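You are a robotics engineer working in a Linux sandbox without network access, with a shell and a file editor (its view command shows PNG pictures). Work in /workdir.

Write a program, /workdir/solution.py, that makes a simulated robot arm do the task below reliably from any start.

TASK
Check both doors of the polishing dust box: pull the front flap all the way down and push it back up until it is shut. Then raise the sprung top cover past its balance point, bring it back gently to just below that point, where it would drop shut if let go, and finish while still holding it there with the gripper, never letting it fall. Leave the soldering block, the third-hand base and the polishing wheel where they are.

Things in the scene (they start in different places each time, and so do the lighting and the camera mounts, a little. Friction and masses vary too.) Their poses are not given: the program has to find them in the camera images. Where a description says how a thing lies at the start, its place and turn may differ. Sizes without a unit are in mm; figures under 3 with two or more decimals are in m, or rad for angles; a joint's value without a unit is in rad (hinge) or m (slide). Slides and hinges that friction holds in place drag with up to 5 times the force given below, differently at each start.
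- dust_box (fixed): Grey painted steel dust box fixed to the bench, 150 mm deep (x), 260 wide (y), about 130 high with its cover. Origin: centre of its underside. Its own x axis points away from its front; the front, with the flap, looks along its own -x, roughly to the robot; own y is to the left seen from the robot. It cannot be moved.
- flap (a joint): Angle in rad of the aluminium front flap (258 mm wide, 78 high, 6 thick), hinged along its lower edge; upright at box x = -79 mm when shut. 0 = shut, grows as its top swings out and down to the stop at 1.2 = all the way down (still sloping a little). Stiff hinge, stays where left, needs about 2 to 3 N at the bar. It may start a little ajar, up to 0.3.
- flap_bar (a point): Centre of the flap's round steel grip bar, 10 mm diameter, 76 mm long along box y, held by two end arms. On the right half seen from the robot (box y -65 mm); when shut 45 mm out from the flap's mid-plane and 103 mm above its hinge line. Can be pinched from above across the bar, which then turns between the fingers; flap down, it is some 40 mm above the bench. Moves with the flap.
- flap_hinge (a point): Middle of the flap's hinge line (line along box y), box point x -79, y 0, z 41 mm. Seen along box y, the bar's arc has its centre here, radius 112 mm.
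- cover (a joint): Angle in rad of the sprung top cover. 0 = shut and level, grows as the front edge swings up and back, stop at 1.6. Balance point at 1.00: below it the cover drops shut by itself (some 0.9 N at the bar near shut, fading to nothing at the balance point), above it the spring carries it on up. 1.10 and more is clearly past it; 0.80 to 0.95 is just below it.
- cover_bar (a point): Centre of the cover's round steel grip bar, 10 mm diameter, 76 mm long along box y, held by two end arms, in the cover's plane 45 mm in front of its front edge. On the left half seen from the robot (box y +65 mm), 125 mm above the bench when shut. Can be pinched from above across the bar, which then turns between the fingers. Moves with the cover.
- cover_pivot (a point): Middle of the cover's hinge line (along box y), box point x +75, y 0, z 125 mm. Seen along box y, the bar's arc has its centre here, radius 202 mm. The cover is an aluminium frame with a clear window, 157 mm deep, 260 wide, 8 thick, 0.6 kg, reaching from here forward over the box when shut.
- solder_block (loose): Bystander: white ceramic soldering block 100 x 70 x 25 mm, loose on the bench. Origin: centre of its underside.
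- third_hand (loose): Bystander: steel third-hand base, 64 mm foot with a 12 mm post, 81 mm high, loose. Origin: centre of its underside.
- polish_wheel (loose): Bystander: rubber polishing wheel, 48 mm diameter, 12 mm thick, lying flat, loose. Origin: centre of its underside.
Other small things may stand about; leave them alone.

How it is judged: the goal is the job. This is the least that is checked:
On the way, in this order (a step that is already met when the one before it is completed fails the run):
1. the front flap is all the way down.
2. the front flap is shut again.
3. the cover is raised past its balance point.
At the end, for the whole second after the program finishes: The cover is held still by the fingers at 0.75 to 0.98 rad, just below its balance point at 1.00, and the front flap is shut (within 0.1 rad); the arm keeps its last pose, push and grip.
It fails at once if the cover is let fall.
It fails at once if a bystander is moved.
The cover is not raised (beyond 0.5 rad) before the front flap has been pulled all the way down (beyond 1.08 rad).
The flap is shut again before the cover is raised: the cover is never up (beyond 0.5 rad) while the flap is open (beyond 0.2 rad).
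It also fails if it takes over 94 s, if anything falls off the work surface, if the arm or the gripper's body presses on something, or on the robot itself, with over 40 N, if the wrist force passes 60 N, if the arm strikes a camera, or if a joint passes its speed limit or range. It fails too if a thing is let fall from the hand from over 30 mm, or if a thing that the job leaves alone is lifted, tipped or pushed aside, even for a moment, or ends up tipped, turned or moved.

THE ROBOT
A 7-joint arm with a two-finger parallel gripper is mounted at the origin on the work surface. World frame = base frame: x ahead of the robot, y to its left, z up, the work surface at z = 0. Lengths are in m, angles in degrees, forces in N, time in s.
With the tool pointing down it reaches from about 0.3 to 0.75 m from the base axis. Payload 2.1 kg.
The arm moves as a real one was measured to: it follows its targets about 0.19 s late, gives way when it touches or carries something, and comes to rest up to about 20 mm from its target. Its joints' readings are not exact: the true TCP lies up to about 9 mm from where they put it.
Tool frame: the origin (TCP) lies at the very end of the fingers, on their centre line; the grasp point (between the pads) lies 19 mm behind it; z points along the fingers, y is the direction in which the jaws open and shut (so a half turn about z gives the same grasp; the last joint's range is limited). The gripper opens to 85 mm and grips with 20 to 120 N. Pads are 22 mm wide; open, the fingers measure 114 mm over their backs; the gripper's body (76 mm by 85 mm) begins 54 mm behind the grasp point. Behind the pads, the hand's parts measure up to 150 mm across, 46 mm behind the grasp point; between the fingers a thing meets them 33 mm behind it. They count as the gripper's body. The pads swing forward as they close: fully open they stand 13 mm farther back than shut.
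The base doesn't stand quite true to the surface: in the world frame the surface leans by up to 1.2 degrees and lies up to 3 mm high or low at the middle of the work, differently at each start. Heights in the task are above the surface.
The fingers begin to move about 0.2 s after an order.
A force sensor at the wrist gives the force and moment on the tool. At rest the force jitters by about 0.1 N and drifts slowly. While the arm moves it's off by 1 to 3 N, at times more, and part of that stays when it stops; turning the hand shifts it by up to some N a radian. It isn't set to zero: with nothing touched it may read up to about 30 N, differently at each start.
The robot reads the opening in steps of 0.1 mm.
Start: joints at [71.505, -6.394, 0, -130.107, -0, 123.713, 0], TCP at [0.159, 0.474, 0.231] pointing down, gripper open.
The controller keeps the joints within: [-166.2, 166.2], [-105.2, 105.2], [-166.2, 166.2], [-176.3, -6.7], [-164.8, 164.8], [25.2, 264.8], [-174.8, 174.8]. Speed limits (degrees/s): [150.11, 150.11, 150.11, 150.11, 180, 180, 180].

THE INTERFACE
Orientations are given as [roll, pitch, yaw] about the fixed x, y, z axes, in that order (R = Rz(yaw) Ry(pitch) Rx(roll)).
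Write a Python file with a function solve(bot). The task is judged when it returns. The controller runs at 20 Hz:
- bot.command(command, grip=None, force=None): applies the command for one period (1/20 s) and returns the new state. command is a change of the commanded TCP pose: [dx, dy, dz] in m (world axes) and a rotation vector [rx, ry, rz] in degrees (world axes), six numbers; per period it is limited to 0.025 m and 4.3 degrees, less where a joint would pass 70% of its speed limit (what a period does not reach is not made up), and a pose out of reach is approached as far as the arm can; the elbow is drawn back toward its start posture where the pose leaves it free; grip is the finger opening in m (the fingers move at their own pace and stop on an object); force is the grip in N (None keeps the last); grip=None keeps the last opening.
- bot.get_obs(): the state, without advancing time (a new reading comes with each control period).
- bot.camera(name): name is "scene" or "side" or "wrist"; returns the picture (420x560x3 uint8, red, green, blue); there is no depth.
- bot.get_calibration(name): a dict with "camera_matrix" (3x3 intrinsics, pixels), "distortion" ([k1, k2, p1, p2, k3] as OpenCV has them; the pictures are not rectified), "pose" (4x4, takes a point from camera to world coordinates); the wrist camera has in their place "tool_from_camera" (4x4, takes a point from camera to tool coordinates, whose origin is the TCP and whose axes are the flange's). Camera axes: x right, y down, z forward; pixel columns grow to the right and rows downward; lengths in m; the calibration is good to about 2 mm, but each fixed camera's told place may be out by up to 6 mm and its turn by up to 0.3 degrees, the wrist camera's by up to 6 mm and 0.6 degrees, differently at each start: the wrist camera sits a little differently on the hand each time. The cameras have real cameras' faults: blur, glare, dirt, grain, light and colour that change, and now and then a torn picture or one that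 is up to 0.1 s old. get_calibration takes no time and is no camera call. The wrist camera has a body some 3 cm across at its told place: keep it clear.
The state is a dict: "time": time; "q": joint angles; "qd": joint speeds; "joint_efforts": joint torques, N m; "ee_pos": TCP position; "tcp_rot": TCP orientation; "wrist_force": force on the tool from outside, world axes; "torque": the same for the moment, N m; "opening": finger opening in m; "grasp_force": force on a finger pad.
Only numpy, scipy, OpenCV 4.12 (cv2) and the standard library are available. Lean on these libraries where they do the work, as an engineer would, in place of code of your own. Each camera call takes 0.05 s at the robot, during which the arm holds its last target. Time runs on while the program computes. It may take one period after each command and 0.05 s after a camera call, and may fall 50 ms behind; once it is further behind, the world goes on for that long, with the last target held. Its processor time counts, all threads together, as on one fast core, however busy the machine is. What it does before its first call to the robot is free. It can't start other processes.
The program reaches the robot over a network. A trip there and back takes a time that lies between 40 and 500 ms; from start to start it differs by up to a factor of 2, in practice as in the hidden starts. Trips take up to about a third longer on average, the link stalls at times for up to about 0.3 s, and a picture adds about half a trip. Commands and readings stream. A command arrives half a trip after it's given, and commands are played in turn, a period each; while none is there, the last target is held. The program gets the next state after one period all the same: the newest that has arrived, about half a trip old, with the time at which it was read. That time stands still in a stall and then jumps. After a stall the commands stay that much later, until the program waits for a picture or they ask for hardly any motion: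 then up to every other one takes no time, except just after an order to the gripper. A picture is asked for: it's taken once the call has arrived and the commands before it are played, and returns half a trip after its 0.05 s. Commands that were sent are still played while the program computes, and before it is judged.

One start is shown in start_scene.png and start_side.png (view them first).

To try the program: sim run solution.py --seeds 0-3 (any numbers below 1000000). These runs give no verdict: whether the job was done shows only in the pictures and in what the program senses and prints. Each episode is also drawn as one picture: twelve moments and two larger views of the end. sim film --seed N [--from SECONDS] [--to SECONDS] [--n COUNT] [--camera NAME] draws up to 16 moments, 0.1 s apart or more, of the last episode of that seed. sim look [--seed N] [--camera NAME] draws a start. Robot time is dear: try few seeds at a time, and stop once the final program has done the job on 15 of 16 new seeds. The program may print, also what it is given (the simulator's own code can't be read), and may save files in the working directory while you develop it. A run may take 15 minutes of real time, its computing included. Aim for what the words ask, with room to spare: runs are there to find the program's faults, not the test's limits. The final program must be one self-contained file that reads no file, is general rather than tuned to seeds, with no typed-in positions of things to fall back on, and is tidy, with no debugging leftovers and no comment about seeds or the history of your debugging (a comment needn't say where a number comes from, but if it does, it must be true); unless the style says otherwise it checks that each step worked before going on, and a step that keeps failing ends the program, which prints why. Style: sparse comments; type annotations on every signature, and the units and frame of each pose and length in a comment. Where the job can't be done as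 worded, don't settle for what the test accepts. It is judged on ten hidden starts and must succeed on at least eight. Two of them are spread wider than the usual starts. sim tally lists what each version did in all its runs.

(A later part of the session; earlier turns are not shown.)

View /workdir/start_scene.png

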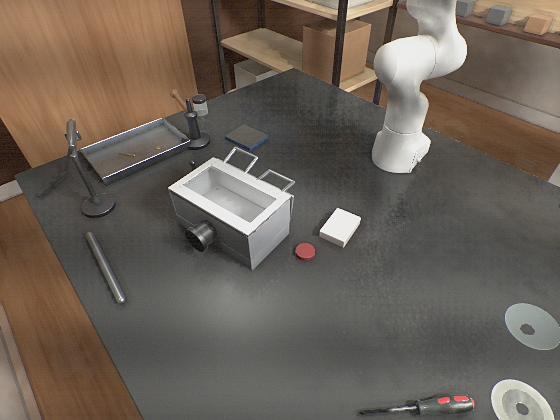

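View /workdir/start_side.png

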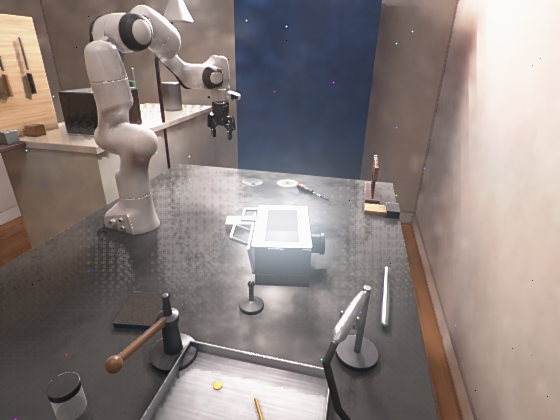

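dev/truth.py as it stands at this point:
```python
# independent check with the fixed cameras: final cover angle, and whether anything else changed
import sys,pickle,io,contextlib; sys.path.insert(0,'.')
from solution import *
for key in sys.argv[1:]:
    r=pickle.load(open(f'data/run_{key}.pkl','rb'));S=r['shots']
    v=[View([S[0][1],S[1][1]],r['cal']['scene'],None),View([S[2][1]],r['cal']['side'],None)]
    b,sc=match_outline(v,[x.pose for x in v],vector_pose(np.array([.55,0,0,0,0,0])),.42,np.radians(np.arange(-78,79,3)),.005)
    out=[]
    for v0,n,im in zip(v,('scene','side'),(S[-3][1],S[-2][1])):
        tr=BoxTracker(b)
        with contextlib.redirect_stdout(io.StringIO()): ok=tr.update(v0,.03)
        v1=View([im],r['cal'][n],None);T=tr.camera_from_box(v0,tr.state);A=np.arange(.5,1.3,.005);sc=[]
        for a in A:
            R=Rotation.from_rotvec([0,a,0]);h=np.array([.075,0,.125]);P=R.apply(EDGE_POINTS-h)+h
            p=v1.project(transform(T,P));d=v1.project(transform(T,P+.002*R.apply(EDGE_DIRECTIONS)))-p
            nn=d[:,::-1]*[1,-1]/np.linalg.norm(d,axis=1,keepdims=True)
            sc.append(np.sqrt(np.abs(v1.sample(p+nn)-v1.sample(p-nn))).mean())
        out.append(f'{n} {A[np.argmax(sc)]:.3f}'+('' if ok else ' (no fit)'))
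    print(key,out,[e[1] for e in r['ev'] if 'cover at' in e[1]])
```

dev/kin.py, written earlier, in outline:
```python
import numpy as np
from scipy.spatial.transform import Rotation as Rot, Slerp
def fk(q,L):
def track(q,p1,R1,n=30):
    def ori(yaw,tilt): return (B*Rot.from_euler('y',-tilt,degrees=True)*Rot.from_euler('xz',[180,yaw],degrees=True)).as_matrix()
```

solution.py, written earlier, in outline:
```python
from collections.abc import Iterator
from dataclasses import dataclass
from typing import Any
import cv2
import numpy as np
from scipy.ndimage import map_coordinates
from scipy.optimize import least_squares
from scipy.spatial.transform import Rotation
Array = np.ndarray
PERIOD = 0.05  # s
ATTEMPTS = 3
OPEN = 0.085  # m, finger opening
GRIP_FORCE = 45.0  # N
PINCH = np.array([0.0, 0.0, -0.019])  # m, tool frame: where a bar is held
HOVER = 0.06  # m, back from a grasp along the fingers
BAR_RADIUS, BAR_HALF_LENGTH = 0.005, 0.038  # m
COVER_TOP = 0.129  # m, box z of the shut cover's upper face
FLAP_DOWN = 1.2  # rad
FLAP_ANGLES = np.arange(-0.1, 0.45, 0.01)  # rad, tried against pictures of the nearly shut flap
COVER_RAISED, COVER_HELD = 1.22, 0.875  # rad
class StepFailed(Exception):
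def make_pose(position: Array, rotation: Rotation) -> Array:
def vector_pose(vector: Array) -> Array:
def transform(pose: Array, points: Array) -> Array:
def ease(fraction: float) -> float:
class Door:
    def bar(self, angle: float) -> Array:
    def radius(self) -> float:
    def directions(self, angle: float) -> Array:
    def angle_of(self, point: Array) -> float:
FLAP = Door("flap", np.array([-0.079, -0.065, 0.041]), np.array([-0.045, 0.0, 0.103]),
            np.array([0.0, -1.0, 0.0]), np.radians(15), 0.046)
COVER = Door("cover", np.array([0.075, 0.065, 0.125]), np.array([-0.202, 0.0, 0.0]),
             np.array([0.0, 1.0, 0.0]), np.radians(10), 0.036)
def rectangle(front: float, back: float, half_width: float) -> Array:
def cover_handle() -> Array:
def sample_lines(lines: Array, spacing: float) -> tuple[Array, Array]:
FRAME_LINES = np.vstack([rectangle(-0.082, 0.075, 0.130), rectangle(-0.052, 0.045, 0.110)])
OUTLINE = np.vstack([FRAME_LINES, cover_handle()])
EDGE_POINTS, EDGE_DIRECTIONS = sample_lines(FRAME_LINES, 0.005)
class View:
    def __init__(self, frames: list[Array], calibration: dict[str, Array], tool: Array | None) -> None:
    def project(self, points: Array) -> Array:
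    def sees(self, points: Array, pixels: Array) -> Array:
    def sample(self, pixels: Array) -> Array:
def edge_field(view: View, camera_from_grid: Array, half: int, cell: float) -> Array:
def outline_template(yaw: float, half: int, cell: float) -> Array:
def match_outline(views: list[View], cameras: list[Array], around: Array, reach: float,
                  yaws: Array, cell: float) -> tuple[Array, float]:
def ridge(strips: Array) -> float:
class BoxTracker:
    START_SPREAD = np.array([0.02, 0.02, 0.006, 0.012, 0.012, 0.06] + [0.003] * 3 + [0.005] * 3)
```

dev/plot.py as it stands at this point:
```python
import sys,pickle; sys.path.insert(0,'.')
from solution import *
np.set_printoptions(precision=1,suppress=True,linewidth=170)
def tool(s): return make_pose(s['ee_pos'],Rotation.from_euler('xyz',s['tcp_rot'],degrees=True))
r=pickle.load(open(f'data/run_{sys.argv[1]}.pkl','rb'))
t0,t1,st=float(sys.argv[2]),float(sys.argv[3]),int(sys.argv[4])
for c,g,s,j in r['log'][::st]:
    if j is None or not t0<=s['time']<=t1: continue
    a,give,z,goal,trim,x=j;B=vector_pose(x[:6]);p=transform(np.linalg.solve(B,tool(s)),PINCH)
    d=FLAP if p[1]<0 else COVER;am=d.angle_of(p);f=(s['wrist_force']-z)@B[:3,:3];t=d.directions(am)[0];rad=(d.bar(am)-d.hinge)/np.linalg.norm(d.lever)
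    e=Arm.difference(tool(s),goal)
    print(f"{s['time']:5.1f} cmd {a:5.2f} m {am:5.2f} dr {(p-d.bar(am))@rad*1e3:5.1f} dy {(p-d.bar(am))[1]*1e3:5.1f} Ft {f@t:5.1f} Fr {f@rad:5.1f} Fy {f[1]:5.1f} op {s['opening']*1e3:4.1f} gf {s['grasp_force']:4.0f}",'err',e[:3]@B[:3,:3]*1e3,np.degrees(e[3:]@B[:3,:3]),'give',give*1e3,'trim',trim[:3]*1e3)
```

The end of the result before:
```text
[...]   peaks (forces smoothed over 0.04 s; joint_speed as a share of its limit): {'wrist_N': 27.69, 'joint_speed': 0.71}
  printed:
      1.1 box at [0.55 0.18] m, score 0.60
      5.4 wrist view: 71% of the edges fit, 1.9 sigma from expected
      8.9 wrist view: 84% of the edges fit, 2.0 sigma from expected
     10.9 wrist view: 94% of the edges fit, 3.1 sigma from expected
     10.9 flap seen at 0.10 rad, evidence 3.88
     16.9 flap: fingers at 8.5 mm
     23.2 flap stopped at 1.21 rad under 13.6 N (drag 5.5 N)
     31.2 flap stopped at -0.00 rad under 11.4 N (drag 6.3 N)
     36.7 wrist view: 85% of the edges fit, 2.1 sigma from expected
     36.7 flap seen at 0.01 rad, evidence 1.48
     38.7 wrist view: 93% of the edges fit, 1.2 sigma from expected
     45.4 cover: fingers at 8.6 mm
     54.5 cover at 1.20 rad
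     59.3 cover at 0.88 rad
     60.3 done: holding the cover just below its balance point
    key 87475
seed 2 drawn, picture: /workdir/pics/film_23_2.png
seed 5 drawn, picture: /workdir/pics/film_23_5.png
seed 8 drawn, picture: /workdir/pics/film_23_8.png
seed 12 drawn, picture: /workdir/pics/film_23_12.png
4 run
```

```bash
cd /workdir; python3 dev/truth.py 89466 88522 91534 87475; sed -i "s/'trim',trim\[:3\]\*1e3/'q',s['q'].round(),int(abs(s['qd']).max())/" dev/plot.py; python3 dev/plot.py 88522 20.5 27 3; echo; python3 dev/plot.py 87475 20 27 4; echo;  python3 dev/plot.py 87475 40 61 10
```

```bash
cd /workdir; sim film --seed 5 --from 20.5 --to 26 --n 12 --camera side
```

```text
89466 ['scene 0.865', 'side 0.820'] ['cover at 1.21 rad', 'cover at 0.88 rad']
88522 ['scene 0.835', 'side 0.845'] ['cover at 1.21 rad', 'cover at 0.89 rad']
91534 ['scene 0.895', 'side 0.835'] ['cover at 1.22 rad', 'cover at 0.89 rad']
87475 ['scene 0.820', 'side 0.870'] ['cover at 1.20 rad', 'cover at 0.88 rad']
 20.5 cmd  0.80 m  0.36 dr   1.3 dy   1.0 Ft  -8.9 Fr  -1.5 Fy   1.2 op  8.6 gf   48 err [38.5 -0.4 30.8] [-0.4 -3.5  0.3] give [ 3.7 -1.3] q [   3.   -7.   -6. -163.   14.  175. -110.] 12
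 20.6 cmd  0.85 m  0.40 dr   1.5 dy   1.0 Ft  -8.6 Fr  -2.0 Fy   0.9 op  8.6 gf   48 err [37.1 -0.4 33. ] [-0.3 -3.6  0.3] give [ 3.6 -1.3] q [   5.   -7.   -7. -164.   16.  176. -112.] 18
 20.8 cmd  0.90 m  0.45 dr   1.6 dy   1.1 Ft  -8.8 Fr   4.2 Fy   0.5 op  8.6 gf   49 err [35.6 -0.2 34.9] [-0.1 -3.7  0.3] give [ 3.7 -1.3] q [   7.   -6.   -9. -164.   20.  177. -114.] 28
 20.9 cmd  0.95 m  0.51 dr   1.8 dy   1.1 Ft  -9.6 Fr   3.2 Fy   0.4 op  8.6 gf   48 err [32.8 -0.1 35.7] [ 0.3 -3.8  0.3] give [ 4.  -1.3] q [  11.   -6.  -12. -164.   25.  178. -119.] 44
 21.1 cmd  1.00 m  0.57 dr   2.1 dy   1.1 Ft  -8.8 Fr  -2.7 Fy  -0.4 op  8.6 gf   47 err [29.8 -0.1 36.3] [ 0.5 -3.9  0.3] give [ 4.1 -1.3] q [  16.   -5.  -15. -164.   33.  179. -125.] 67
 21.2 cmd  1.05 m  0.65 dr   2.2 dy   0.9 Ft  -9.3 Fr  -0.5 Fy  -1.0 op  8.6 gf   47 err [25.7 -0.3 36.3] [ 0.5 -4.   0.3] give [ 4.  -1.3] q [  20.   -3.  -17. -164.   45.  180. -135.] 87
 21.4 cmd  1.10 m  0.72 dr   2.3 dy   0.5 Ft  -8.9 Fr   0.2 Fy   1.0 op  8.6 gf   47 err [21.7 -0.7 35.7] [ 0.5 -3.9  0.4] give [ 4.  -1.4] q [  22.   -2.  -16. -162.   59.  180. -146.] 76
 21.6 cmd  1.15 m  0.79 dr   2.4 dy   0.2 Ft  -8.5 Fr   1.3 Fy  -1.1 op  8.6 gf   46 err [18.7 -1.  34.9] [ 0.5 -3.8  0.4] give [ 4.1 -1.4] q [  22.    0.  -15. -160.   70.  180. -156.] 60
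 21.7 cmd  1.19 m  0.85 dr   2.4 dy  -0.0 Ft  -8.5 Fr   1.7 Fy  -0.8 op  8.6 gf   46 err [15.5 -1.2 34.4] [ 0.3 -3.6  0.4] give [ 4.1 -1.4] q [  21.    2.  -13. -159.   77.  180. -163.] 50
 21.9 cmd  1.22 m  0.92 dr   2.1 dy  -0.2 Ft  -8.7 Fr   2.8 Fy  -0.6 op  8.6 gf   46 err [12.4 -1.5 31.2] [ 0.1 -3.3  0.4] give [ 4.2 -1.4] q [  19.    4.  -11. -157.   85.  180. -170.] 40
 22.0 cmd  1.25 m  0.98 dr   1.9 dy  -0.3 Ft  -7.4 Fr   3.1 Fy  -0.2 op  8.6 gf   47 err [10.  -1.7 28.7] [-0.  -2.9  0.4] give [ 4.4 -1.4] q [  18.    6.  -10. -156.   88.  180. -173.] 9
 22.1 cmd  1.27 m  1.02 dr   1.6 dy  -0.4 Ft  -8.3 Fr   3.5 Fy   0.9 op  8.6 gf   47 err [ 8.3 -1.8 26.4] [-0.2 -2.3  0.4] give [ 4.7 -1.4] q [  18.    7.  -10. -155.   89.  180. -173.] 6
 22.3 cmd  1.29 m  1.06 dr   1.4 dy  -0.4 Ft  -8.0 Fr   3.0 Fy   1.3 op  8.6 gf   47 err [ 7.2 -1.8 24.9] [-0.3 -1.8  0.3] give [ 5.  -1.4] q [  19.    8.  -10. -155.   89.  180. -173.] 14
 22.5 cmd  1.30 m  1.09 dr   1.3 dy  -0.3 Ft  -8.1 Fr   3.3 Fy   0.5 op  8.6 gf   48 err [ 6.7 -1.8 23.7] [-0.4 -1.5  0.2] give [ 5.4 -1.4] q [  22.    8.  -13. -155.   89.  180. -173.] 14
 22.6 cmd  1.32 m  1.11 dr   1.4 dy  -0.3 Ft  -8.5 Fr   1.8 Fy  -0.1 op  8.6 gf   48 err [ 6.1 -1.6 22.8] [-0.  -1.2  0.1] give [ 5.6 -1.4] q [  27.    9.  -19. -154.   90.  179. -173.] 77
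 22.8 cmd  1.33 m  1.14 dr   1.5 dy  -0.3 Ft  -8.3 Fr   0.4 Fy  -0.9 op  8.6 gf   48 err [ 5.2 -1.4 21.3] [ 0.7 -1.   0. ] give [ 5.6 -1.4] q [  43.   11.  -34. -154.   92.  175. -174.] 94
 22.9 cmd  1.35 m  1.16 dr   1.6 dy  -0.3 Ft  -8.1 Fr   1.1 Fy  -1.4 op  8.6 gf   48 err [ 4.5 -1.5 20.6] [ 0.6 -0.9  0. ] give [ 5.6 -1.4] q [  54.   14.  -45. -154.   93.  172. -174.] 53
 23.0 cmd  1.36 m  1.17 dr   1.5 dy  -0.3 Ft -25.3 Fr  10.6 Fy   1.7 op  8.6 gf   51 err [ 4.2 -1.6 20.8] [ 0.2 -0.8  0.1] give [ 6.1 -1.5] q [  59.   16.  -50. -154.   94.  170. -174.] 35
 23.2 cmd  1.21 m  1.17 dr   1.6 dy  -0.3 Ft -27.5 Fr  12.2 Fy   1.7 op  8.6 gf   51 err [ 4.  -1.6 19.4] [-0.1 -0.9 -0.1] give [1.5 0.3] q [  63.   17.  -54. -154.   96.  169. -174.] 18
 23.4 cmd  1.21 m  1.17 dr   1.6 dy  -0.3 Ft -30.5 Fr  13.7 Fy   2.4 op  8.6 gf   52 err [ 2.  -0.8 11.6] [-0.  -1.1 -0.2] give [1.5 0.3] q [  66.   18.  -56. -154.   97.  167. -174.] 13
 23.5 cmd  1.21 m  1.17 dr   1.6 dy  -0.5 Ft -20.6 Fr  10.9 Fy   2.2 op  8.6 gf   50 err [ 0.3 -0.3  5.4] [-0.2 -1.1  0.1] give [1.5 0.3] q [  67.   19.  -57. -154.   97.  167. -174.] 4
 23.6 cmd  1.21 m  1.17 dr   1.6 dy  -0.6 Ft  -6.7 Fr   6.9 Fy   1.6 op  8.6 gf   48 err [ 0.  -0.2  5. ] [-0.2 -0.7  0.6] give [1.5 0.3] q [  68.   19.  -58. -154.   95.  166. -174.] 19
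 23.8 cmd  1.21 m  1.17 dr   1.6 dy  -0.6 Ft  -0.4 Fr   4.2 Fy   0.6 op  8.6 gf   47 err [-0.2 -0.2  5. ] [ 0.  -0.1  0.7] give [1.5 0.3] q [  68.   19.  -59. -154.   93.  166. -171.] 7
 24.0 cmd  1.21 m  1.17 dr   1.6 dy  -0.6 Ft  -0.7 Fr   4.2 Fy   0.6 op  8.6 gf   47 err [-0.2 -0.2  5. ] [0.  0.  0.7] give [1.5 0.3] q [  68.   19.  -59. -154.   92.  166. -171.] 0
 24.1 cmd  1.21 m  1.17 dr   1.6 dy  -0.6 Ft  -0.4 Fr   4.2 Fy   0.6 op  8.6 gf   47 err [-0.  -0.2  4.9] [0.  0.  0.7] give [1.8 0.3] q [  68.   19.  -59. -154.   92.  166. -171.] 0
 24.2 cmd  1.19 m  1.17 dr   1.6 dy  -0.6 Ft  -0.1 Fr   3.9 Fy   0.7 op  8.6 gf   47 err [ 0.5 -0.2  3.3] [0.  0.  0.7] give [2.3 0.3] q [  68.   19.  -59. -154.   92.  166. -171.] 0
 24.4 cmd  1.16 m  1.17 dr   1.6 dy  -0.7 Ft   2.9 Fr   2.7 Fy   0.8 op  8.6 gf   47 err [ 0.9 -0.2  0.4] [0.  0.1 0.8] give [2.6 0.3] q [  68.   19.  -59. -154.   92.  166. -171.] 3
 24.6 cmd  1.12 m  1.17 dr   1.6 dy  -0.7 Ft   1.0 Fr   3.3 Fy   0.9 op  8.6 gf   47 err [ 1.1 -0.2 -4. ] [-0.1  0.4  0.9] give [2.9 0.3] q [  68.   19.  -59. -154.   91.  166. -170.] 11
 24.7 cmd  1.07 m  1.16 dr   1.6 dy  -0.6 Ft   2.6 Fr   2.3 Fy   1.1 op  8.6 gf   47 err [ 1.2 -0.3 -9.2] [-0.2  0.9  1. ] give [3.  0.3] q [  68.   19.  -59. -154.   88.  166. -168.] 21
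 24.8 cmd  1.02 m  1.15 dr   1.5 dy  -0.7 Ft   3.2 Fr   1.5 Fy   1.3 op  8.6 gf   47 err [  1.1  -0.4 -12.8] [-0.4  1.5  1. ] give [3.1 0.3] q [  68.   18.  -58. -155.   85.  167. -165.] 30
 25.0 cmd  0.97 m  1.10 dr   1.4 dy  -0.6 Ft   4.3 Fr   0.4 Fy   1.8 op  8.6 gf   47 err [  0.7  -0.3 -13.3] [-0.6  1.9  1. ] give [3.1 0.3] q [  66.   15.  -57. -156.   78.  169. -160.] 43
 25.1 cmd  0.92 m  1.06 dr   1.5 dy  -0.4 Ft   6.0 Fr  -1.1 Fy   1.5 op  8.6 gf   47 err [ -0.   -0.3 -13.8] [-0.5  2.2  1. ] give [3.1 0.3] q [  65.   12.  -57. -157.   71.  171. -155.] 57
 25.3 cmd  0.87 m  1.01 dr   1.4 dy  -0.2 Ft   7.4 Fr  -2.5 Fy   2.5 op  8.6 gf   46 err [ -0.7  -0.1 -13.8] [-0.7  2.6  1.1] give [3.1 0.3] q [  64.    9.  -57. -159.   61.  173. -146.] 88
 25.4 cmd  0.82 m  0.96 dr   1.4 dy   0.2 Ft   8.6 Fr  -4.6 Fy   4.6 op  8.6 gf   46 err [ -1.8  -0.  -13.8] [-1.   3.4  1.1] give [ 2.8 -0.1] q [  65.    6.  -61. -161.   44.  174. -133.] 122
 25.6 cmd  0.77 m  0.93 dr   1.6 dy   0.8 Ft   9.5 Fr  -8.0 Fy   3.7 op  8.6 gf   46 err [ -3.8   0.  -15.8] [-1.4  3.7  1. ] give [ 2.1 -0.5] q [  62.    3.  -61. -162.   26.  175. -119.] 122
 25.8 cmd  0.72 m  0.90 dr   1.8 dy   1.3 Ft   9.6 Fr  -7.9 Fy   4.4 op  8.6 gf   46 err [ -5.9   0.2 -17.6] [-1.2  3.6  0.9] give [ 0.9 -1. ] q [  52.    0.  -54. -163.   11.  176. -108.] 65
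 25.9 cmd  0.67 m  0.86 dr   1.9 dy   1.5 Ft   9.3 Fr  -6.1 Fy   4.5 op  8.6 gf   46 err [ -8.1  -0.2 -18.9] [-1.2  3.2  1. ] give [-0.2 -1.5] q [  44.   -1.  -48. -164.    5.  176. -103.] 42
 26.0 cmd  0.62 m  0.84 dr   1.9 dy   1.6 Ft   9.7 Fr  -3.9 Fy   4.1 op  8.6 gf   46 err [-10.4  -0.7 -21.5] [-1.3  2.9  1. ] give [-1. -2.] q [  39.   -1.  -44. -164.    2.  176. -101.] 26
 26.2 cmd  0.57 m  0.83 dr   2.0 dy   1.6 Ft   9.7 Fr  -4.5 Fy   3.2 op  8.6 gf   45 err [-12.6  -1.1 -25.2] [-1.5  2.9  0.9] give [-1.4 -2.4] q [  36.   -2.  -41. -164.   -1.  176.  -99.] 16
 26.4 cmd  0.52 m  0.81 dr   2.1 dy   1.7 Ft   9.8 Fr  -4.7 Fy   2.6 op  8.6 gf   45 err [-14.5  -1.4 -28. ] [-1.5  2.8  0.9] give [-1.9 -2.7] q [  34.   -2.  -39. -164.   -2.  175.  -98.] 15
 26.5 cmd  0.47 m  0.78 dr   2.2 dy   1.6 Ft   9.9 Fr  -4.8 Fy   2.4 op  8.6 gf   45 err [-16.7  -1.6 -29.7] [-1.4  2.9  0.9] give [-2.6 -2.8] q [  32.   -3.  -38. -164.   -4.  174.  -97.] 13
 26.6 cmd  0.42 m  0.75 dr   2.2 dy   1.5 Ft   9.7 Fr  -2.9 Fy   1.9 op  8.6 gf   45 err [-18.9  -1.7 -30.8] [-1.2  3.1  0.9] give [-3. -3.] q [  30.   -3.  -36. -163.   -4.  173.  -96.] 10
 26.8 cmd  0.37 m  0.72 dr   2.4 dy   1.4 Ft  10.0 Fr  -2.2 Fy   1.3 op  8.6 gf   45 err [-21.1  -1.8 -31.3] [-1.   3.3  0.9] give [-3.2 -3. ] q [  28.   -4.  -35. -163.   -5.  172.  -96.] 9
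 26.9 cmd  0.32 m  0.69 dr   2.4 dy   1.3 Ft   9.5 Fr  -1.3 Fy   1.2 op  8.6 gf   45 err [-23.4  -1.9 -32.9] [-0.9  3.5  0.8] give [-3.3 -3. ] q [  27.   -4.  -34. -162.   -5.  171.  -96.] 8

 20.2 cmd  1.07 m  0.79 dr   1.7 dy   1.4 Ft  -6.0 Fr   3.4 Fy   0.4 op  8.5 gf   48 err [16.4  1.  25.9] [ 0.8 -2.1  0.4] give [ 5.7 -0.6] q [  38.   -5.  -28. -169.   13.  183. -108.] 96
 20.4 cmd  1.13 m  0.87 dr   1.6 dy   1.5 Ft  -4.7 Fr   1.5 Fy   1.9 op  8.5 gf   48 err [13.5  1.2 24.6] [ 0.8 -1.6  1. ] give [ 6.1 -0.6] q [  58.   -4.  -48. -169.    9.  185. -107.] 105
 20.6 cmd  1.17 m  0.92 dr   1.7 dy   1.7 Ft  -5.9 Fr   2.5 Fy   1.2 op  8.5 gf   49 err [11.8  1.5 24.5] [ 1.  -1.4  1. ] give [ 6.4 -0.7] q [  76.   -3.  -69. -169.    1.  185. -101.] 105
 20.8 cmd  1.21 m  0.96 dr   1.8 dy   1.8 Ft  -5.9 Fr   1.6 Fy   0.1 op  8.5 gf   49 err [10.6  1.5 24.7] [ 1.1 -1.4  0.9] give [ 6.6 -0.7] q [  96.   -3.  -89. -169.   -1.  187. -100.] 102
 21.0 cmd  1.24 m  1.00 dr   1.6 dy   1.6 Ft  -5.6 Fr   0.8 Fy   1.0 op  8.5 gf   49 err [ 9.8  1.2 24.5] [ 0.8 -1.4  0.4] give [ 6.6 -0.7] q [ 117.   -3. -108. -169.    5.  188. -103.] 102
 21.2 cmd  1.26 m  1.02 dr   1.3 dy   1.4 Ft  -3.9 Fr  -0.2 Fy   1.0 op  8.5 gf   49 err [ 9.5  0.8 25.6] [ 0.  -1.4  0.4] give [ 6.6 -0.7] q [ 133.   -3. -121. -169.   14.  189. -109.] 55
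 21.4 cmd  1.29 m  1.03 dr   1.1 dy   1.2 Ft  -5.5 Fr   1.0 Fy   1.7 op  8.5 gf   49 err [ 9.7  0.5 27.8] [-0.5 -1.4  0.4] give [ 6.6 -0.7] q [ 140.   -3. -127. -169.   21.  189. -114.] 25
 21.6 cmd  1.31 m  1.04 dr   1.0 dy   1.1 Ft  -5.0 Fr   1.0 Fy   1.5 op  8.5 gf   49 err [ 9.8  0.3 29. ] [-0.6 -1.4  0.4] give [ 6.6 -0.7] q [ 144.   -4. -129. -168.   25.  189. -117.] 18
 21.8 cmd  1.33 m  1.06 dr   0.9 dy   1.1 Ft  -5.6 Fr   1.2 Fy   1.6 op  8.5 gf   49 err [ 9.3  0.2 29.1] [-0.5 -1.4  0.4] give [ 6.6 -0.7] q [ 146.   -5. -130. -168.   28.  190. -120.] 15
 22.0 cmd  1.35 m  1.09 dr   0.8 dy   1.0 Ft  -5.8 Fr   0.7 Fy   1.8 op  8.5 gf   50 err [ 8.7  0.2 28.9] [-0.4 -1.4  0.4] give [ 6.6 -0.7] q [ 147.   -6. -131. -167.   31.  191. -123.] 13
 22.2 cmd  1.37 m  1.11 dr   0.7 dy   0.9 Ft  -5.5 Fr   1.1 Fy   1.4 op  8.5 gf   50 err [ 8.1  0.1 28.9] [-0.3 -1.4  0.5] give [ 6.6 -0.8] q [ 148.   -7. -131. -167.   34.  191. -125.] 12
 22.4 cmd  1.39 m  1.13 dr   0.6 dy   0.9 Ft  -5.7 Fr   1.3 Fy   1.3 op  8.5 gf   50 err [ 7.6  0.1 28.9] [-0.3 -1.4  0.5] give [ 6.6 -0.8] q [ 148.   -8. -132. -167.   36.  192. -127.] 10
 22.6 cmd  1.41 m  1.15 dr   0.6 dy   0.8 Ft  -5.1 Fr   1.2 Fy   0.7 op  8.5 gf   50 err [ 7.   0.  28.9] [-0.2 -1.4  0.5] give [ 6.6 -0.8] q [ 149.   -9. -132. -166.   38.  192. -129.] 9
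 22.8 cmd  1.43 m  1.17 dr   0.5 dy   0.8 Ft  -5.8 Fr   1.6 Fy   1.1 op  8.5 gf   50 err [ 6.4 -0.  28.7] [-0.2 -1.3  0.5] give [ 6.6 -0.8] q [ 149.  -10. -132. -166.   40.  193. -131.] 8
 23.0 cmd  1.45 m  1.20 dr   0.5 dy   0.7 Ft  -5.4 Fr   1.3 Fy   1.2 op  8.5 gf   50 err [ 5.7 -0.1 28.6] [-0.1 -1.3  0.5] give [ 6.6 -0.8] q [ 149.  -11. -132. -165.   42.  194. -133.] 8
 23.2 cmd  1.47 m  1.21 dr   0.5 dy   0.7 Ft  -7.7 Fr   2.2 Fy   1.1 op  8.5 gf   51 err [ 5.2 -0.2 29.7] [-0.4 -1.4  0.5] give [ 6.8 -0.8] q [ 149.  -12. -132. -165.   43.  194. -134.] 7
 23.4 cmd  1.25 m  1.21 dr   0.4 dy   0.6 Ft -17.0 Fr   5.8 Fy   3.5 op  8.5 gf   52 err [ 4.  -0.3 23.5] [-0.6 -1.4  0.6] give [ 0.5 -0.7] q [ 150.  -12. -132. -165.   44.  195. -135.] 6
 23.6 cmd  1.25 m  1.21 dr   0.3 dy   0.5 Ft  -7.1 Fr   2.8 Fy   2.5 op  8.5 gf   51 err [ 1.1 -0.4  8. ] [-0.8 -1.5  0.5] give [ 0.5 -0.7] q [ 150.  -12. -131. -165.   46.  195. -136.] 9
 23.8 cmd  1.25 m  1.20 dr   0.3 dy   0.5 Ft   0.3 Fr   1.7 Fy  -0.7 op  8.5 gf   50 err [ 0.3 -0.3  5. ] [-0.3 -1.1  0.2] give [ 0.5 -0.7] q [ 150.  -12. -131. -164.   48.  194. -138.] 14
 24.0 cmd  1.25 m  1.18 dr   0.2 dy   0.2 Ft   0.7 Fr   4.9 Fy  -0.1 op  8.5 gf   50 err [ 0.1 -0.3  7.8] [ 0.3 -0.5  0.4] give [ 0.5 -0.7] q [ 150.  -10. -132. -164.   49.  191. -138.] 9
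 24.2 cmd  1.25 m  1.16 dr   0.2 dy   0.2 Ft   1.4 Fr   3.9 Fy   0.4 op  8.5 gf   50 err [ 0.  -0.3  9.5] [ 0.4 -0.4  0.6] give [ 0.7 -0.7] q [ 150.   -9. -132. -164.   49.  190. -138.] 0
 24.4 cmd  1.22 m  1.16 dr   0.2 dy   0.2 Ft  -0.4 Fr   4.6 Fy   0.4 op  8.5 gf   50 err [ 1.  -0.3  7.9] [ 0.3 -0.4  0.7] give [ 1.3 -0.7] q [ 150.   -9. -132. -164.   48.  190. -138.] 2
 24.6 cmd  1.18 m  1.16 dr   0.2 dy   0.3 Ft   1.4 Fr   3.8 Fy  -0.3 op  8.5 gf   50 err [ 1.7 -0.2  3.7] [ 0.3 -0.4  0.8] give [ 1.9 -0.7] q [ 150.   -9. -132. -164.   48.  190. -138.] 4
 24.8 cmd  1.11 m  1.15 dr   0.3 dy   0.3 Ft   2.0 Fr   3.3 Fy  -0.5 op  8.5 gf   50 err [ 2.1 -0.2 -1.7] [ 0.5 -0.4  0.8] give [ 2.4 -0.7] q [ 149.   -8. -131. -164.   47.  190. -137.] 13
 25.0 cmd  1.05 m  1.10 dr   0.3 dy   0.3 Ft   4.4 Fr   2.3 Fy  -1.3 op  8.5 gf   50 err [ 2.4 -0.1 -4. ] [ 0.8 -0.4  0.9] give [ 2.8 -0.7] q [ 144.   -7. -126. -165.   47.  188. -137.] 32
 25.2 cmd  0.98 m  1.03 dr   0.6 dy   0.1 Ft   6.8 Fr  -4.4 Fy  -2.1 op  8.5 gf   50 err [ 2.2 -0.1 -3.6] [ 1.1 -0.6  0.2] give [ 2.8 -0.6] q [ 139.   -5. -120. -165.   49.  186. -138.] 26
 25.4 cmd  0.92 m  0.95 dr   0.7 dy  -0.2 Ft   7.3 Fr  -5.9 Fy  -3.6 op  8.5 gf   49 err [ 1.6 -0.2 -2. ] [ 1.1 -0.7  0.2] give [ 2.  -0.3] q [ 134.   -1. -115. -164.   55.  183. -141.] 27
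 25.6 cmd  0.85 m  0.88 dr   0.9 dy  -0.5 Ft   6.2 Fr  -6.4 Fy  -3.3 op  8.5 gf   49 err [ 0.4  0.  -0.9] [ 1.3 -0.7  0.2] give [1.  0.2] q [ 131.    3. -110. -163.   60.  179. -145.] 22
 25.8 cmd  0.78 m  0.81 dr   1.2 dy  -0.8 Ft   7.1 Fr  -8.1 Fy  -3.6 op  8.5 gf   48 err [-1.1  0.2 -0.1] [ 1.3 -0.6  0.3] give [-0.5  0.6] q [ 129.    7. -108. -163.   63.  174. -146.] 21
 25.9 cmd  0.72 m  0.75 dr   1.4 dy  -1.0 Ft   7.1 Fr  -9.8 Fy  -2.9 op  8.5 gf   48 err [-3.2  0.4  0.3] [ 1.2 -0.5  0.3] give [-2.2  1. ] q [ 128.   11. -107. -162.   64.  170. -146.] 19
 26.2 cmd  0.65 m  0.68 dr   1.7 dy  -1.2 Ft   6.7 Fr -10.4 Fy  -3.0 op  8.5 gf   47 err [-5.2  0.5  1.4] [ 1.  -0.3  0.6] give [-4.3  1.4] q [ 127.   15. -106. -161.   65.  166. -146.] 15
 26.4 cmd  0.59 m  0.63 dr   1.9 dy  -1.4 Ft   6.9 Fr  -6.9 Fy  -1.6 op  8.5 gf   47 err [-8.2  0.6  0.7] [ 0.9 -0.1  1. ] give [-6.2  1.6] q [ 127.   17. -106. -161.   65.  164. -146.] 12
 26.6 cmd  0.52 m  0.60 dr   2.0 dy  -1.5 Ft   6.3 Fr  -5.4 Fy  -1.3 op  8.5 gf   47 err [-11.4   0.5  -1.2] [0.9 0.1 1.3] give [-7.5  1.6] q [ 126.   19. -106. -161.   65.  161. -146.] 10
 26.8 cmd  0.45 m  0.56 dr   2.2 dy  -1.6 Ft   6.6 Fr  -5.5 Fy  -1.1 op  8.5 gf   46 err [-14.2   0.5  -2.8] [1.  0.3 1.2] give [-8.3  1.6] q [ 126.   21. -106. -160.   65.  159. -146.] 8
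 27.0 cmd  0.39 m  0.52 dr   2.3 dy  -1.7 Ft   6.7 Fr  -3.5 Fy  -1.1 op  8.5 gf   46 err [-16.6   0.4  -4.3] [1.  0.3 1.1] give [-8.8  1.6] q [ 125.   22. -106. -160.   65.  158. -146.] 7

 40.4 cmd -0.04 m  0.35 dr  20.7 dy   0.4 Ft  -0.1 Fr   0.0 Fy   0.1 op 36.0 gf    0 err [ 3.1  0.7 18.5] [ 0.9 -0.3 -0.5] give [4.4 2.5] q [ 142.   36. -114. -148.   45.  135. -110.] 0
 40.9 cmd -0.04 m  0.34 dr  20.4 dy   1.5 Ft   0.2 Fr  -0.2 Fy   0.3 op 36.0 gf    0 err [ 0.4  1.6 26.5] [ 0.4 -0.3 -0.1] give [4.4 2.5] q [ 142.   36. -113. -149.   45.  135. -110.] 3
 41.4 cmd -0.04 m  0.27 dr  18.6 dy   1.1 Ft   0.1 Fr  -0.1 Fy   0.3 op 36.0 gf    0 err [-5.1  1.  30.1] [-0.3 -0.2  0.3] give [4.4 2.5] q [ 142.   35. -111. -150.   45.  138. -110.] 6
 41.9 cmd -0.04 m  0.20 dr  11.9 dy  -1.2 Ft   0.2 Fr  -0.4 Fy   0.1 op 36.0 gf    0 err [-5.7 -1.3 29.3] [-0.5 -0.1  0.2] give [4.4 2.5] q [ 139.   32. -107. -150.   45.  142. -110.] 8
 42.4 cmd -0.04 m  0.12 dr   6.1 dy  -1.3 Ft   0.6 Fr   0.0 Fy   0.2 op 36.0 gf    0 err [-4.3 -1.3 24.4] [-0.1  0.   0.3] give [4.4 2.5] q [ 135.   29. -104. -150.   45.  145. -110.] 6
 42.9 cmd -0.04 m  0.09 dr   3.8 dy  -0.5 Ft  -0.0 Fr  -0.2 Fy  -0.2 op 36.0 gf    0 err [-3.1 -0.4 18.3] [0.2 0.1 0.7] give [4.4 2.5] q [ 134.   27. -102. -150.   44.  147. -110.] 2
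 43.4 cmd -0.04 m  0.07 dr   2.1 dy  -0.6 Ft   0.6 Fr   0.2 Fy  -0.2 op 36.0 gf    0 err [-1.6 -0.6 14. ] [-0.1 -0.   0.7] give [4.4 2.5] q [ 132.   26. -100. -150.   43.  149. -109.] 9
 43.9 cmd -0.04 m  0.01 dr   0.1 dy  -1.3 Ft   0.1 Fr  -0.2 Fy   0.0 op 36.0 gf    0 err [-0.1 -1.4  2.4] [-0.3  0.   0.2] give [4.4 2.5] q [ 129.   23.  -96. -150.   42.  151. -108.] 5
 44.4 cmd -0.04 m -0.01 dr  -0.6 dy  -0.3 Ft  -0.1 Fr   0.1 Fy  -0.2 op 36.0 gf    0 err [ 0.6 -0.3 -1.4] [-0.1  0.1 -0.1] give [4.4 2.5] q [ 128.   22.  -95. -150.   40.  153. -106.] 2
 44.9 cmd -0.04 m -0.01 dr  -1.2 dy   0.4 Ft   1.7 Fr   0.7 Fy  -0.5 op  8.6 gf   50 err [ 1.3  0.4 -1.8] [-0.1 -0.   0.2] give [4.4 2.5] q [ 128.   21.  -95. -150.   39.  153. -106.] 2
 45.4 cmd -0.04 m -0.01 dr  -1.3 dy   0.4 Ft   3.7 Fr   2.0 Fy  -0.6 op  8.6 gf   50 err [ 1.3  0.3 -1.9] [-0.4  0.1  0.3] give [4.4 2.5] q [ 128.   21.  -95. -150.   38.  154. -105.] 1
 45.9 cmd  0.03 m -0.01 dr  -1.3 dy   0.4 Ft   4.3 Fr   1.9 Fy   1.0 op  8.6 gf   50 err [ 1.8  0.3 -6.6] [-0.3  0.2  0.2] give [0.5 0. ] q [ 128.   20.  -95. -150.   37.  154. -105.] 0
 46.4 cmd  0.10 m  0.02 dr  -1.4 dy   0.4 Ft  -1.7 Fr   0.5 Fy   0.5 op  8.6 gf   50 err [  2.    0.4 -16. ] [ 0.1 -0.3  0.1] give [0.6 0. ] q [ 130.   20.  -98. -151.   37.  154. -105.] 9
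 46.8 cmd  0.22 m  0.06 dr  -1.5 dy   0.3 Ft  -3.0 Fr  -3.4 Fy   1.1 op  8.6 gf   50 err [  0.2   0.4 -30. ] [ 0.5 -0.6 -0.1] give [0.1 0. ] q [ 134.   21. -102. -151.   37.  152. -105.] 10
 47.4 cmd  0.36 m  0.17 dr  -1.7 dy  -0.3 Ft  -3.1 Fr  -3.7 Fy   0.9 op  8.6 gf   50 err [ -4.6  -0.2 -34.6] [ 0.2 -0.1 -0.4] give [-1.4  0. ] q [ 137.   25. -107. -149.   38.  147. -105.] 12
 47.9 cmd  0.52 m  0.30 dr  -1.8 dy  -0.8 Ft  -2.7 Fr  -1.5 Fy   0.7 op  8.6 gf   49 err [-11.2  -0.8 -39.1] [ 0.1  0.3 -0.6] give [-2.5  0. ] q [ 139.   28. -110. -146.   38.  141. -105.] 11
 48.4 cmd  0.68 m  0.46 dr  -1.7 dy  -1.2 Ft  -2.8 Fr  -2.0 Fy  -1.6 op  8.6 gf   49 err [-18.2  -1.1 -38.6] [ 0.2  0.  -0.7] give [-2.6 -0. ] q [ 139.   30. -113. -143.   37.  136. -105.] 8
 48.9 cmd  0.84 m  0.61 dr  -1.4 dy  -1.7 Ft  -3.3 Fr   1.5 Fy  -0.5 op  8.6 gf   47 err [-24.8  -1.6 -36.2] [0.  0.4 0.1] give [-2.5 -0.1] q [ 136.   31. -113. -139.   35.  131. -105.] 10
 49.4 cmd  0.99 m  0.78 dr  -0.8 dy  -2.1 Ft  -3.1 Fr   2.5 Fy   0.5 op  8.6 gf   46 err [-27.8  -2.1 -27.3] [-0.4 -0.   0.1] give [-2.4 -0.1] q [ 133.   30. -112. -133.   33.  128. -104.] 11
 49.9 cmd  1.11 m  0.94 dr  -0.3 dy  -2.4 Ft  -2.4 Fr   5.7 Fy   0.3 op  8.6 gf   45 err [-24.2  -2.6 -19.2] [-0.9  0.1  0. ] give [ 0.1 -0.1] q [ 128.   27. -109. -127.   29.  125. -101.] 10
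 50.4 cmd  1.19 m  1.08 dr   0.2 dy  -2.5 Ft  -2.3 Fr   8.9 Fy   0.1 op  8.6 gf   45 err [-16.   -2.7 -13.1] [-1.  -0.3  0. ] give [ 4.  -0.1] q [ 124.   24. -105. -122.   25.  125.  -99.] 9
 50.9 cmd  1.22 m  1.16 dr   0.0 dy  -2.6 Ft  -1.6 Fr   4.8 Fy   0.1 op  8.6 gf   45 err [ -7.3  -2.8 -10.7] [-0.9 -0.4  0. ] give [ 7.  -0.1] q [ 120.   20. -101. -119.   21.  125.  -96.] 7
 51.4 cmd  1.22 m  1.19 dr  -0.1 dy  -2.6 Ft  -1.8 Fr   3.5 Fy   0.0 op  8.6 gf   45 err [-3.2 -2.7 -9.4] [-0.7 -0.2  0. ] give [ 7.2 -0.1] q [ 119.   18. -100. -118.   18.  125.  -94.] 3
 51.9 cmd  1.22 m  1.19 dr  -0.2 dy  -2.6 Ft  -1.9 Fr   3.5 Fy   0.7 op  8.6 gf   45 err [-2.7 -2.7 -9.3] [-0.5  0.1  0. ] give [ 7.2 -0.1] q [ 119.   17.  -99. -118.   17.  125.  -93.] 1
 52.4 cmd  1.22 m  1.19 dr  -0.3 dy  -2.6 Ft  -1.8 Fr   3.1 Fy   0.7 op  8.6 gf   45 err [-2.7 -2.7 -9.4] [-0.5  0.2  0. ] give [ 7.2 -0.1] q [ 119.   16.  -99. -117.   16.  125.  -93.] 1
 52.9 cmd  1.22 m  1.19 dr  -0.3 dy  -2.6 Ft  -1.7 Fr   3.0 Fy   0.6 op  8.6 gf   45 err [-3.2 -2.6 -9.5] [-0.5  0.2  0.1] give [ 7.4 -0.1] q [ 119.   16.  -99. -117.   16.  125.  -92.] 0
 53.4 cmd  1.24 m  1.19 dr  -0.3 dy  -2.5 Ft  -2.0 Fr   2.0 Fy  -0.2 op  8.6 gf   44 err [ -7.3  -2.6 -12. ] [-0.6  0.3  0.1] give [ 8.1 -0.1] q [ 119.   15.  -99. -117.   15.  125.  -92.] 4
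 53.9 cmd  1.24 m  1.20 dr  -0.4 dy  -2.5 Ft  -1.9 Fr   2.0 Fy   0.1 op  8.6 gf   44 err [ -4.9  -2.6 -11.1] [-0.6  0.4  0.1] give [ 8.1 -0.1] q [ 118.   14.  -98. -117.   14.  125.  -91.] 1
 54.4 cmd  1.24 m  1.20 dr  -0.4 dy  -2.5 Ft  -1.6 Fr   1.9 Fy   0.3 op  8.6 gf   44 err [ -4.7  -2.5 -11.1] [-0.5  0.4  0.1] give [ 8.1 -0.1] q [ 118.   13.  -98. -117.   13.  125.  -91.] 0
 54.9 cmd  1.23 m  1.20 dr  -0.4 dy  -2.5 Ft  -1.7 Fr   1.9 Fy   0.5 op  8.6 gf   44 err [ -2.2  -2.6 -10.1] [-0.5  0.5  0.1] give [ 8.3 -0.1] q [ 118.   13.  -98. -117.   13.  125.  -90.] 0
 55.4 cmd  1.17 m  1.20 dr  -0.4 dy  -2.5 Ft  -1.2 Fr  -2.2 Fy   0.1 op  8.6 gf   44 err [ 6.6 -2.5 -6.9] [-0.4  0.6  0.1] give [ 8.4 -0.1] q [ 119.   13.  -99. -117.   13.  125.  -90.] 8
 55.9 cmd  1.09 m  1.14 dr  -0.3 dy  -2.4 Ft  -0.3 Fr  -3.7 Fy  -0.9 op  8.6 gf   44 err [11.5 -2.3 -3.7] [ 0.2  1.  -0.5] give [ 7.7 -0.1] q [ 123.   14. -103. -119.   15.  125.  -91.] 9
 56.4 cmd  1.00 m  1.07 dr  -0.1 dy  -2.4 Ft   0.7 Fr  -3.3 Fy  -1.2 op  8.6 gf   44 err [14.5 -2.3  0.5] [ 0.   0.6 -0.6] give [ 6.2 -0.1] q [ 127.   19. -107. -122.   20.  125.  -94.] 8
 56.9 cmd  0.92 m  1.01 dr   0.1 dy  -2.3 Ft   1.9 Fr  -2.0 Fy  -0.9 op  8.6 gf   45 err [16.7 -2.3  3.9] [-0.2 -0.1 -0.6] give [ 5.4 -0.1] q [ 129.   22. -110. -125.   23.  126.  -97.] 6
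 57.4 cmd  0.88 m  0.94 dr   0.5 dy  -2.1 Ft   2.0 Fr  -0.3 Fy  -0.9 op  8.6 gf   45 err [13.1 -2.2  3.3] [-0.3 -0.3 -0.7] give [ 5.2 -0.1] q [ 131.   25. -111. -128.   26.  127.  -99.] 4
 57.9 cmd  0.88 m  0.91 dr   0.7 dy  -2.0 Ft   1.9 Fr   0.0 Fy  -0.9 op  8.6 gf   44 err [ 7.8 -2.2  0.1] [-0.5 -0.3 -0.7] give [ 5.2 -0.1] q [ 132.   27. -112. -129.   28.  127. -100.] 1
 58.4 cmd  0.87 m  0.90 dr   0.8 dy  -2.0 Ft   1.8 Fr   0.1 Fy  -1.0 op  8.6 gf   44 err [ 7.5 -2.2  0.1] [-0.5 -0.3 -0.7] give [ 5.2 -0.1] q [ 132.   27. -112. -129.   28.  127. -100.] 0
 58.9 cmd  0.85 m  0.89 dr   0.8 dy  -2.1 Ft   1.7 Fr   1.6 Fy  -0.6 op  8.6 gf   45 err [ 9.  -2.2  1.4] [-0.5 -0.3 -0.7] give [ 5.2 -0.1] q [ 132.   27. -112. -130.   29.  127. -100.] 1
 59.4 cmd  0.85 m  0.88 dr   0.8 dy  -2.0 Ft   1.8 Fr   1.3 Fy  -0.8 op  8.6 gf   44 err [ 7.2 -2.2 -0. ] [-0.6 -0.3 -0.7] give [ 5.2 -0.1] q [ 132.   28. -112. -130.   29.  127. -101.] 0
 59.9 cmd  0.85 m  0.88 dr   0.8 dy  -2.0 Ft   1.9 Fr   1.0 Fy  -0.8 op  8.6 gf   44 err [ 7.1 -2.2 -0.1] [-0.6 -0.3 -0.7] give [ 5.2 -0.1] q [ 132.   28. -112. -130.   29.  127. -101.] 0
```

```text
picture: /workdir/pics/part_0_5.png
```

View /workdir/pics/part_0_5.png

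```bash
cd /workdir; cat > dev/kin2.py <<'EOF'
import sys; sys.path[:0]=['.','dev']
from kin import fk,L,q0,Rot,np
from solution import FLAP
def ik(q,p1,R1,pull=.012,it=2):
    for _ in range(it):
        p,R,J=fk(q,L);e=np.r_[p1-p,Rot.from_matrix(R1@R.T).as_rotvec()]
        n=np.zeros(7);n[2]=-q[2]*pull/it
        Ji=J.T@np.linalg.inv(J@J.T+1e-5*np.eye(6));q=q+Ji@e+n-Ji@J@n
    return q,np.linalg.svd(J)[1][-1]
def sim(r,rel,lean,slant,roll,lead=.04,pert=0):
    B=Rot.from_euler('z',rel,degrees=True);o=np.array([r,0,0])
    def pose(a,s):
        le=lean(a) if callable(lean) else lean
        R=(Rot.from_euler('x',pert,degrees=True)*B*Rot.from_euler('xzxy',[180,roll,slant,-le],degrees=True)).as_matrix()
        return o+B.apply(FLAP.bar(a)+s*FLAP.directions(a)[0])+R[:,2]*.017,R
    q=np.radians([0,0,0,-140,0,140,-(roll+rel)])
    for _ in range(12): q,_s=ik(q,*pose(0,0),pull=.3)
    Q=[];S=[]
    for a,s in [(0,s) for s in np.linspace(0,lead,8)]+[(a,lead) for a in np.linspace(0,1.2,36)]+[(1.2,s) for s in np.linspace(lead,-lead,16)]+[(a,-lead) for a in np.linspace(1.2,0,36)]:
        q,sm=ik(q,*pose(a,s),pull=.024);Q.append(np.degrees(q));S.append(sm)
    Q=np.array(Q)
    return abs(np.diff(Q,axis=0)).max()*10,min(S),Q[:,5].max(),Q[:,3].min(),abs(Q[:,6]).max(),abs(Q[:,2]).max()
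if __name__=='__main__':
  for name,lean,slant in (('15/0',15,0),('6/0',6,0),('0/0',0,0),('ramp8/0',lambda a:8*np.clip((a-.6)/.6,0,1),0),('8/+15',8,15),('8/-15',8,-15)):
    print(name,'  cells: speed deg/s, q6max, |q7|max, |q3|max')
    for r in (.53,.56,.59,.63):
        print(' r',r,' | '.join('%4.0f %3.0f %3.0f %3.0f'%tuple(np.array(sim(r,rel,lean,slant,90 if rel<6 else -90,pert=1))[[0,2,4,5]]) for rel in (-40,-25,-12,0,12,25,40)))
EOF
python3 dev/kin2.py
```

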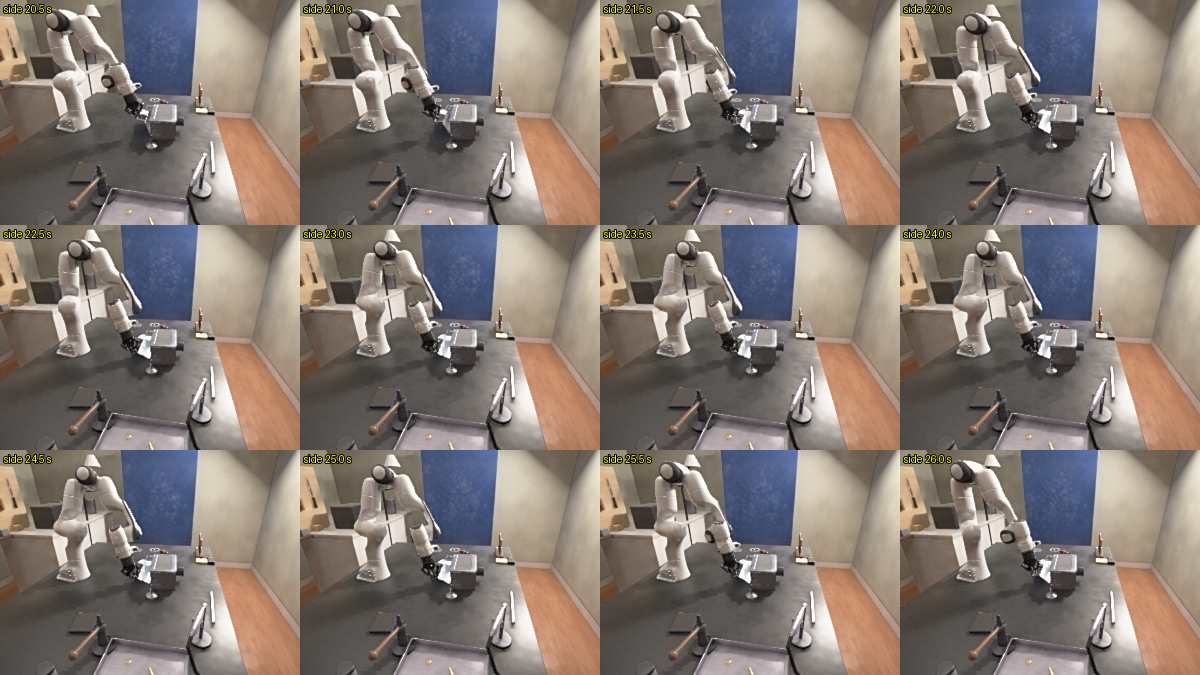

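```text
15/0   cells: speed deg/s, q6max, |q7|max, |q3|max
Traceback (most recent call last):
  File "/workdir/dev/kin2.py", line 27, in <module>
    print(' r',r,' | '.join('%4.0f %3.0f %3.0f %3.0f'%tuple(np.array(sim(r,rel,lean,slant,90 if rel<6 else -90,pert=1))[[0,2,4,5]]) for rel in (-40,-25,-12,0,12,25,40)))
                 ~~~~~~~~~~^^^^^^^^^^^^^^^^^^^^^^^^^^^^^^^^^^^^^^^^^^^^^^^^^^^^^^^^^^^^^^^^^^^^^^^^^^^^^^^^^^^^^^^^^^^^^^^^^^^^^^^^^^^^^^^^^^^^^^^^^^^^^^^^^^^^^^^^^^^^^
  File "/workdir/dev/kin2.py", line 27, in <genexpr>
    print(' r',r,' | '.join('%4.0f %3.0f %3.0f %3.0f'%tuple(np.array(sim(r,rel,lean,slant,90 if rel<6 else -90,pert=1))[[0,2,4,5]]) for rel in (-40,-25,-12,0,12,25,40)))
                                                                     ~~~^^^^^^^^^^^^^^^^^^^^^^^^^^^^^^^^^^^^^^^^^^^^^^
  File "/workdir/dev/kin2.py", line 17, in sim
    for _ in range(12): q,_s=ik(q,*pose(0,0),pull=.3)
                                   ~~~~^^^^^
  File "/workdir/dev/kin2.py", line 14, in pose
    R=(Rot.from_euler('x',pert,degrees=True)*B*Rot.from_euler('xzxy',[180,roll,slant,-le],degrees=True)).as_matrix()
                                               ~~~~~~~~~~~~~~^^^^^^^^^^^^^^^^^^^^^^^^^^^^^^^^^^^^^^^^^^
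  File "scipy/spatial/transform/_rotation.pyx", line 1413, in scipy.spatial.transform._rotation.Rotation.from_euler
ValueError: Expected axis specification to be a non-empty string of upto 3 characters, got xzxy
```

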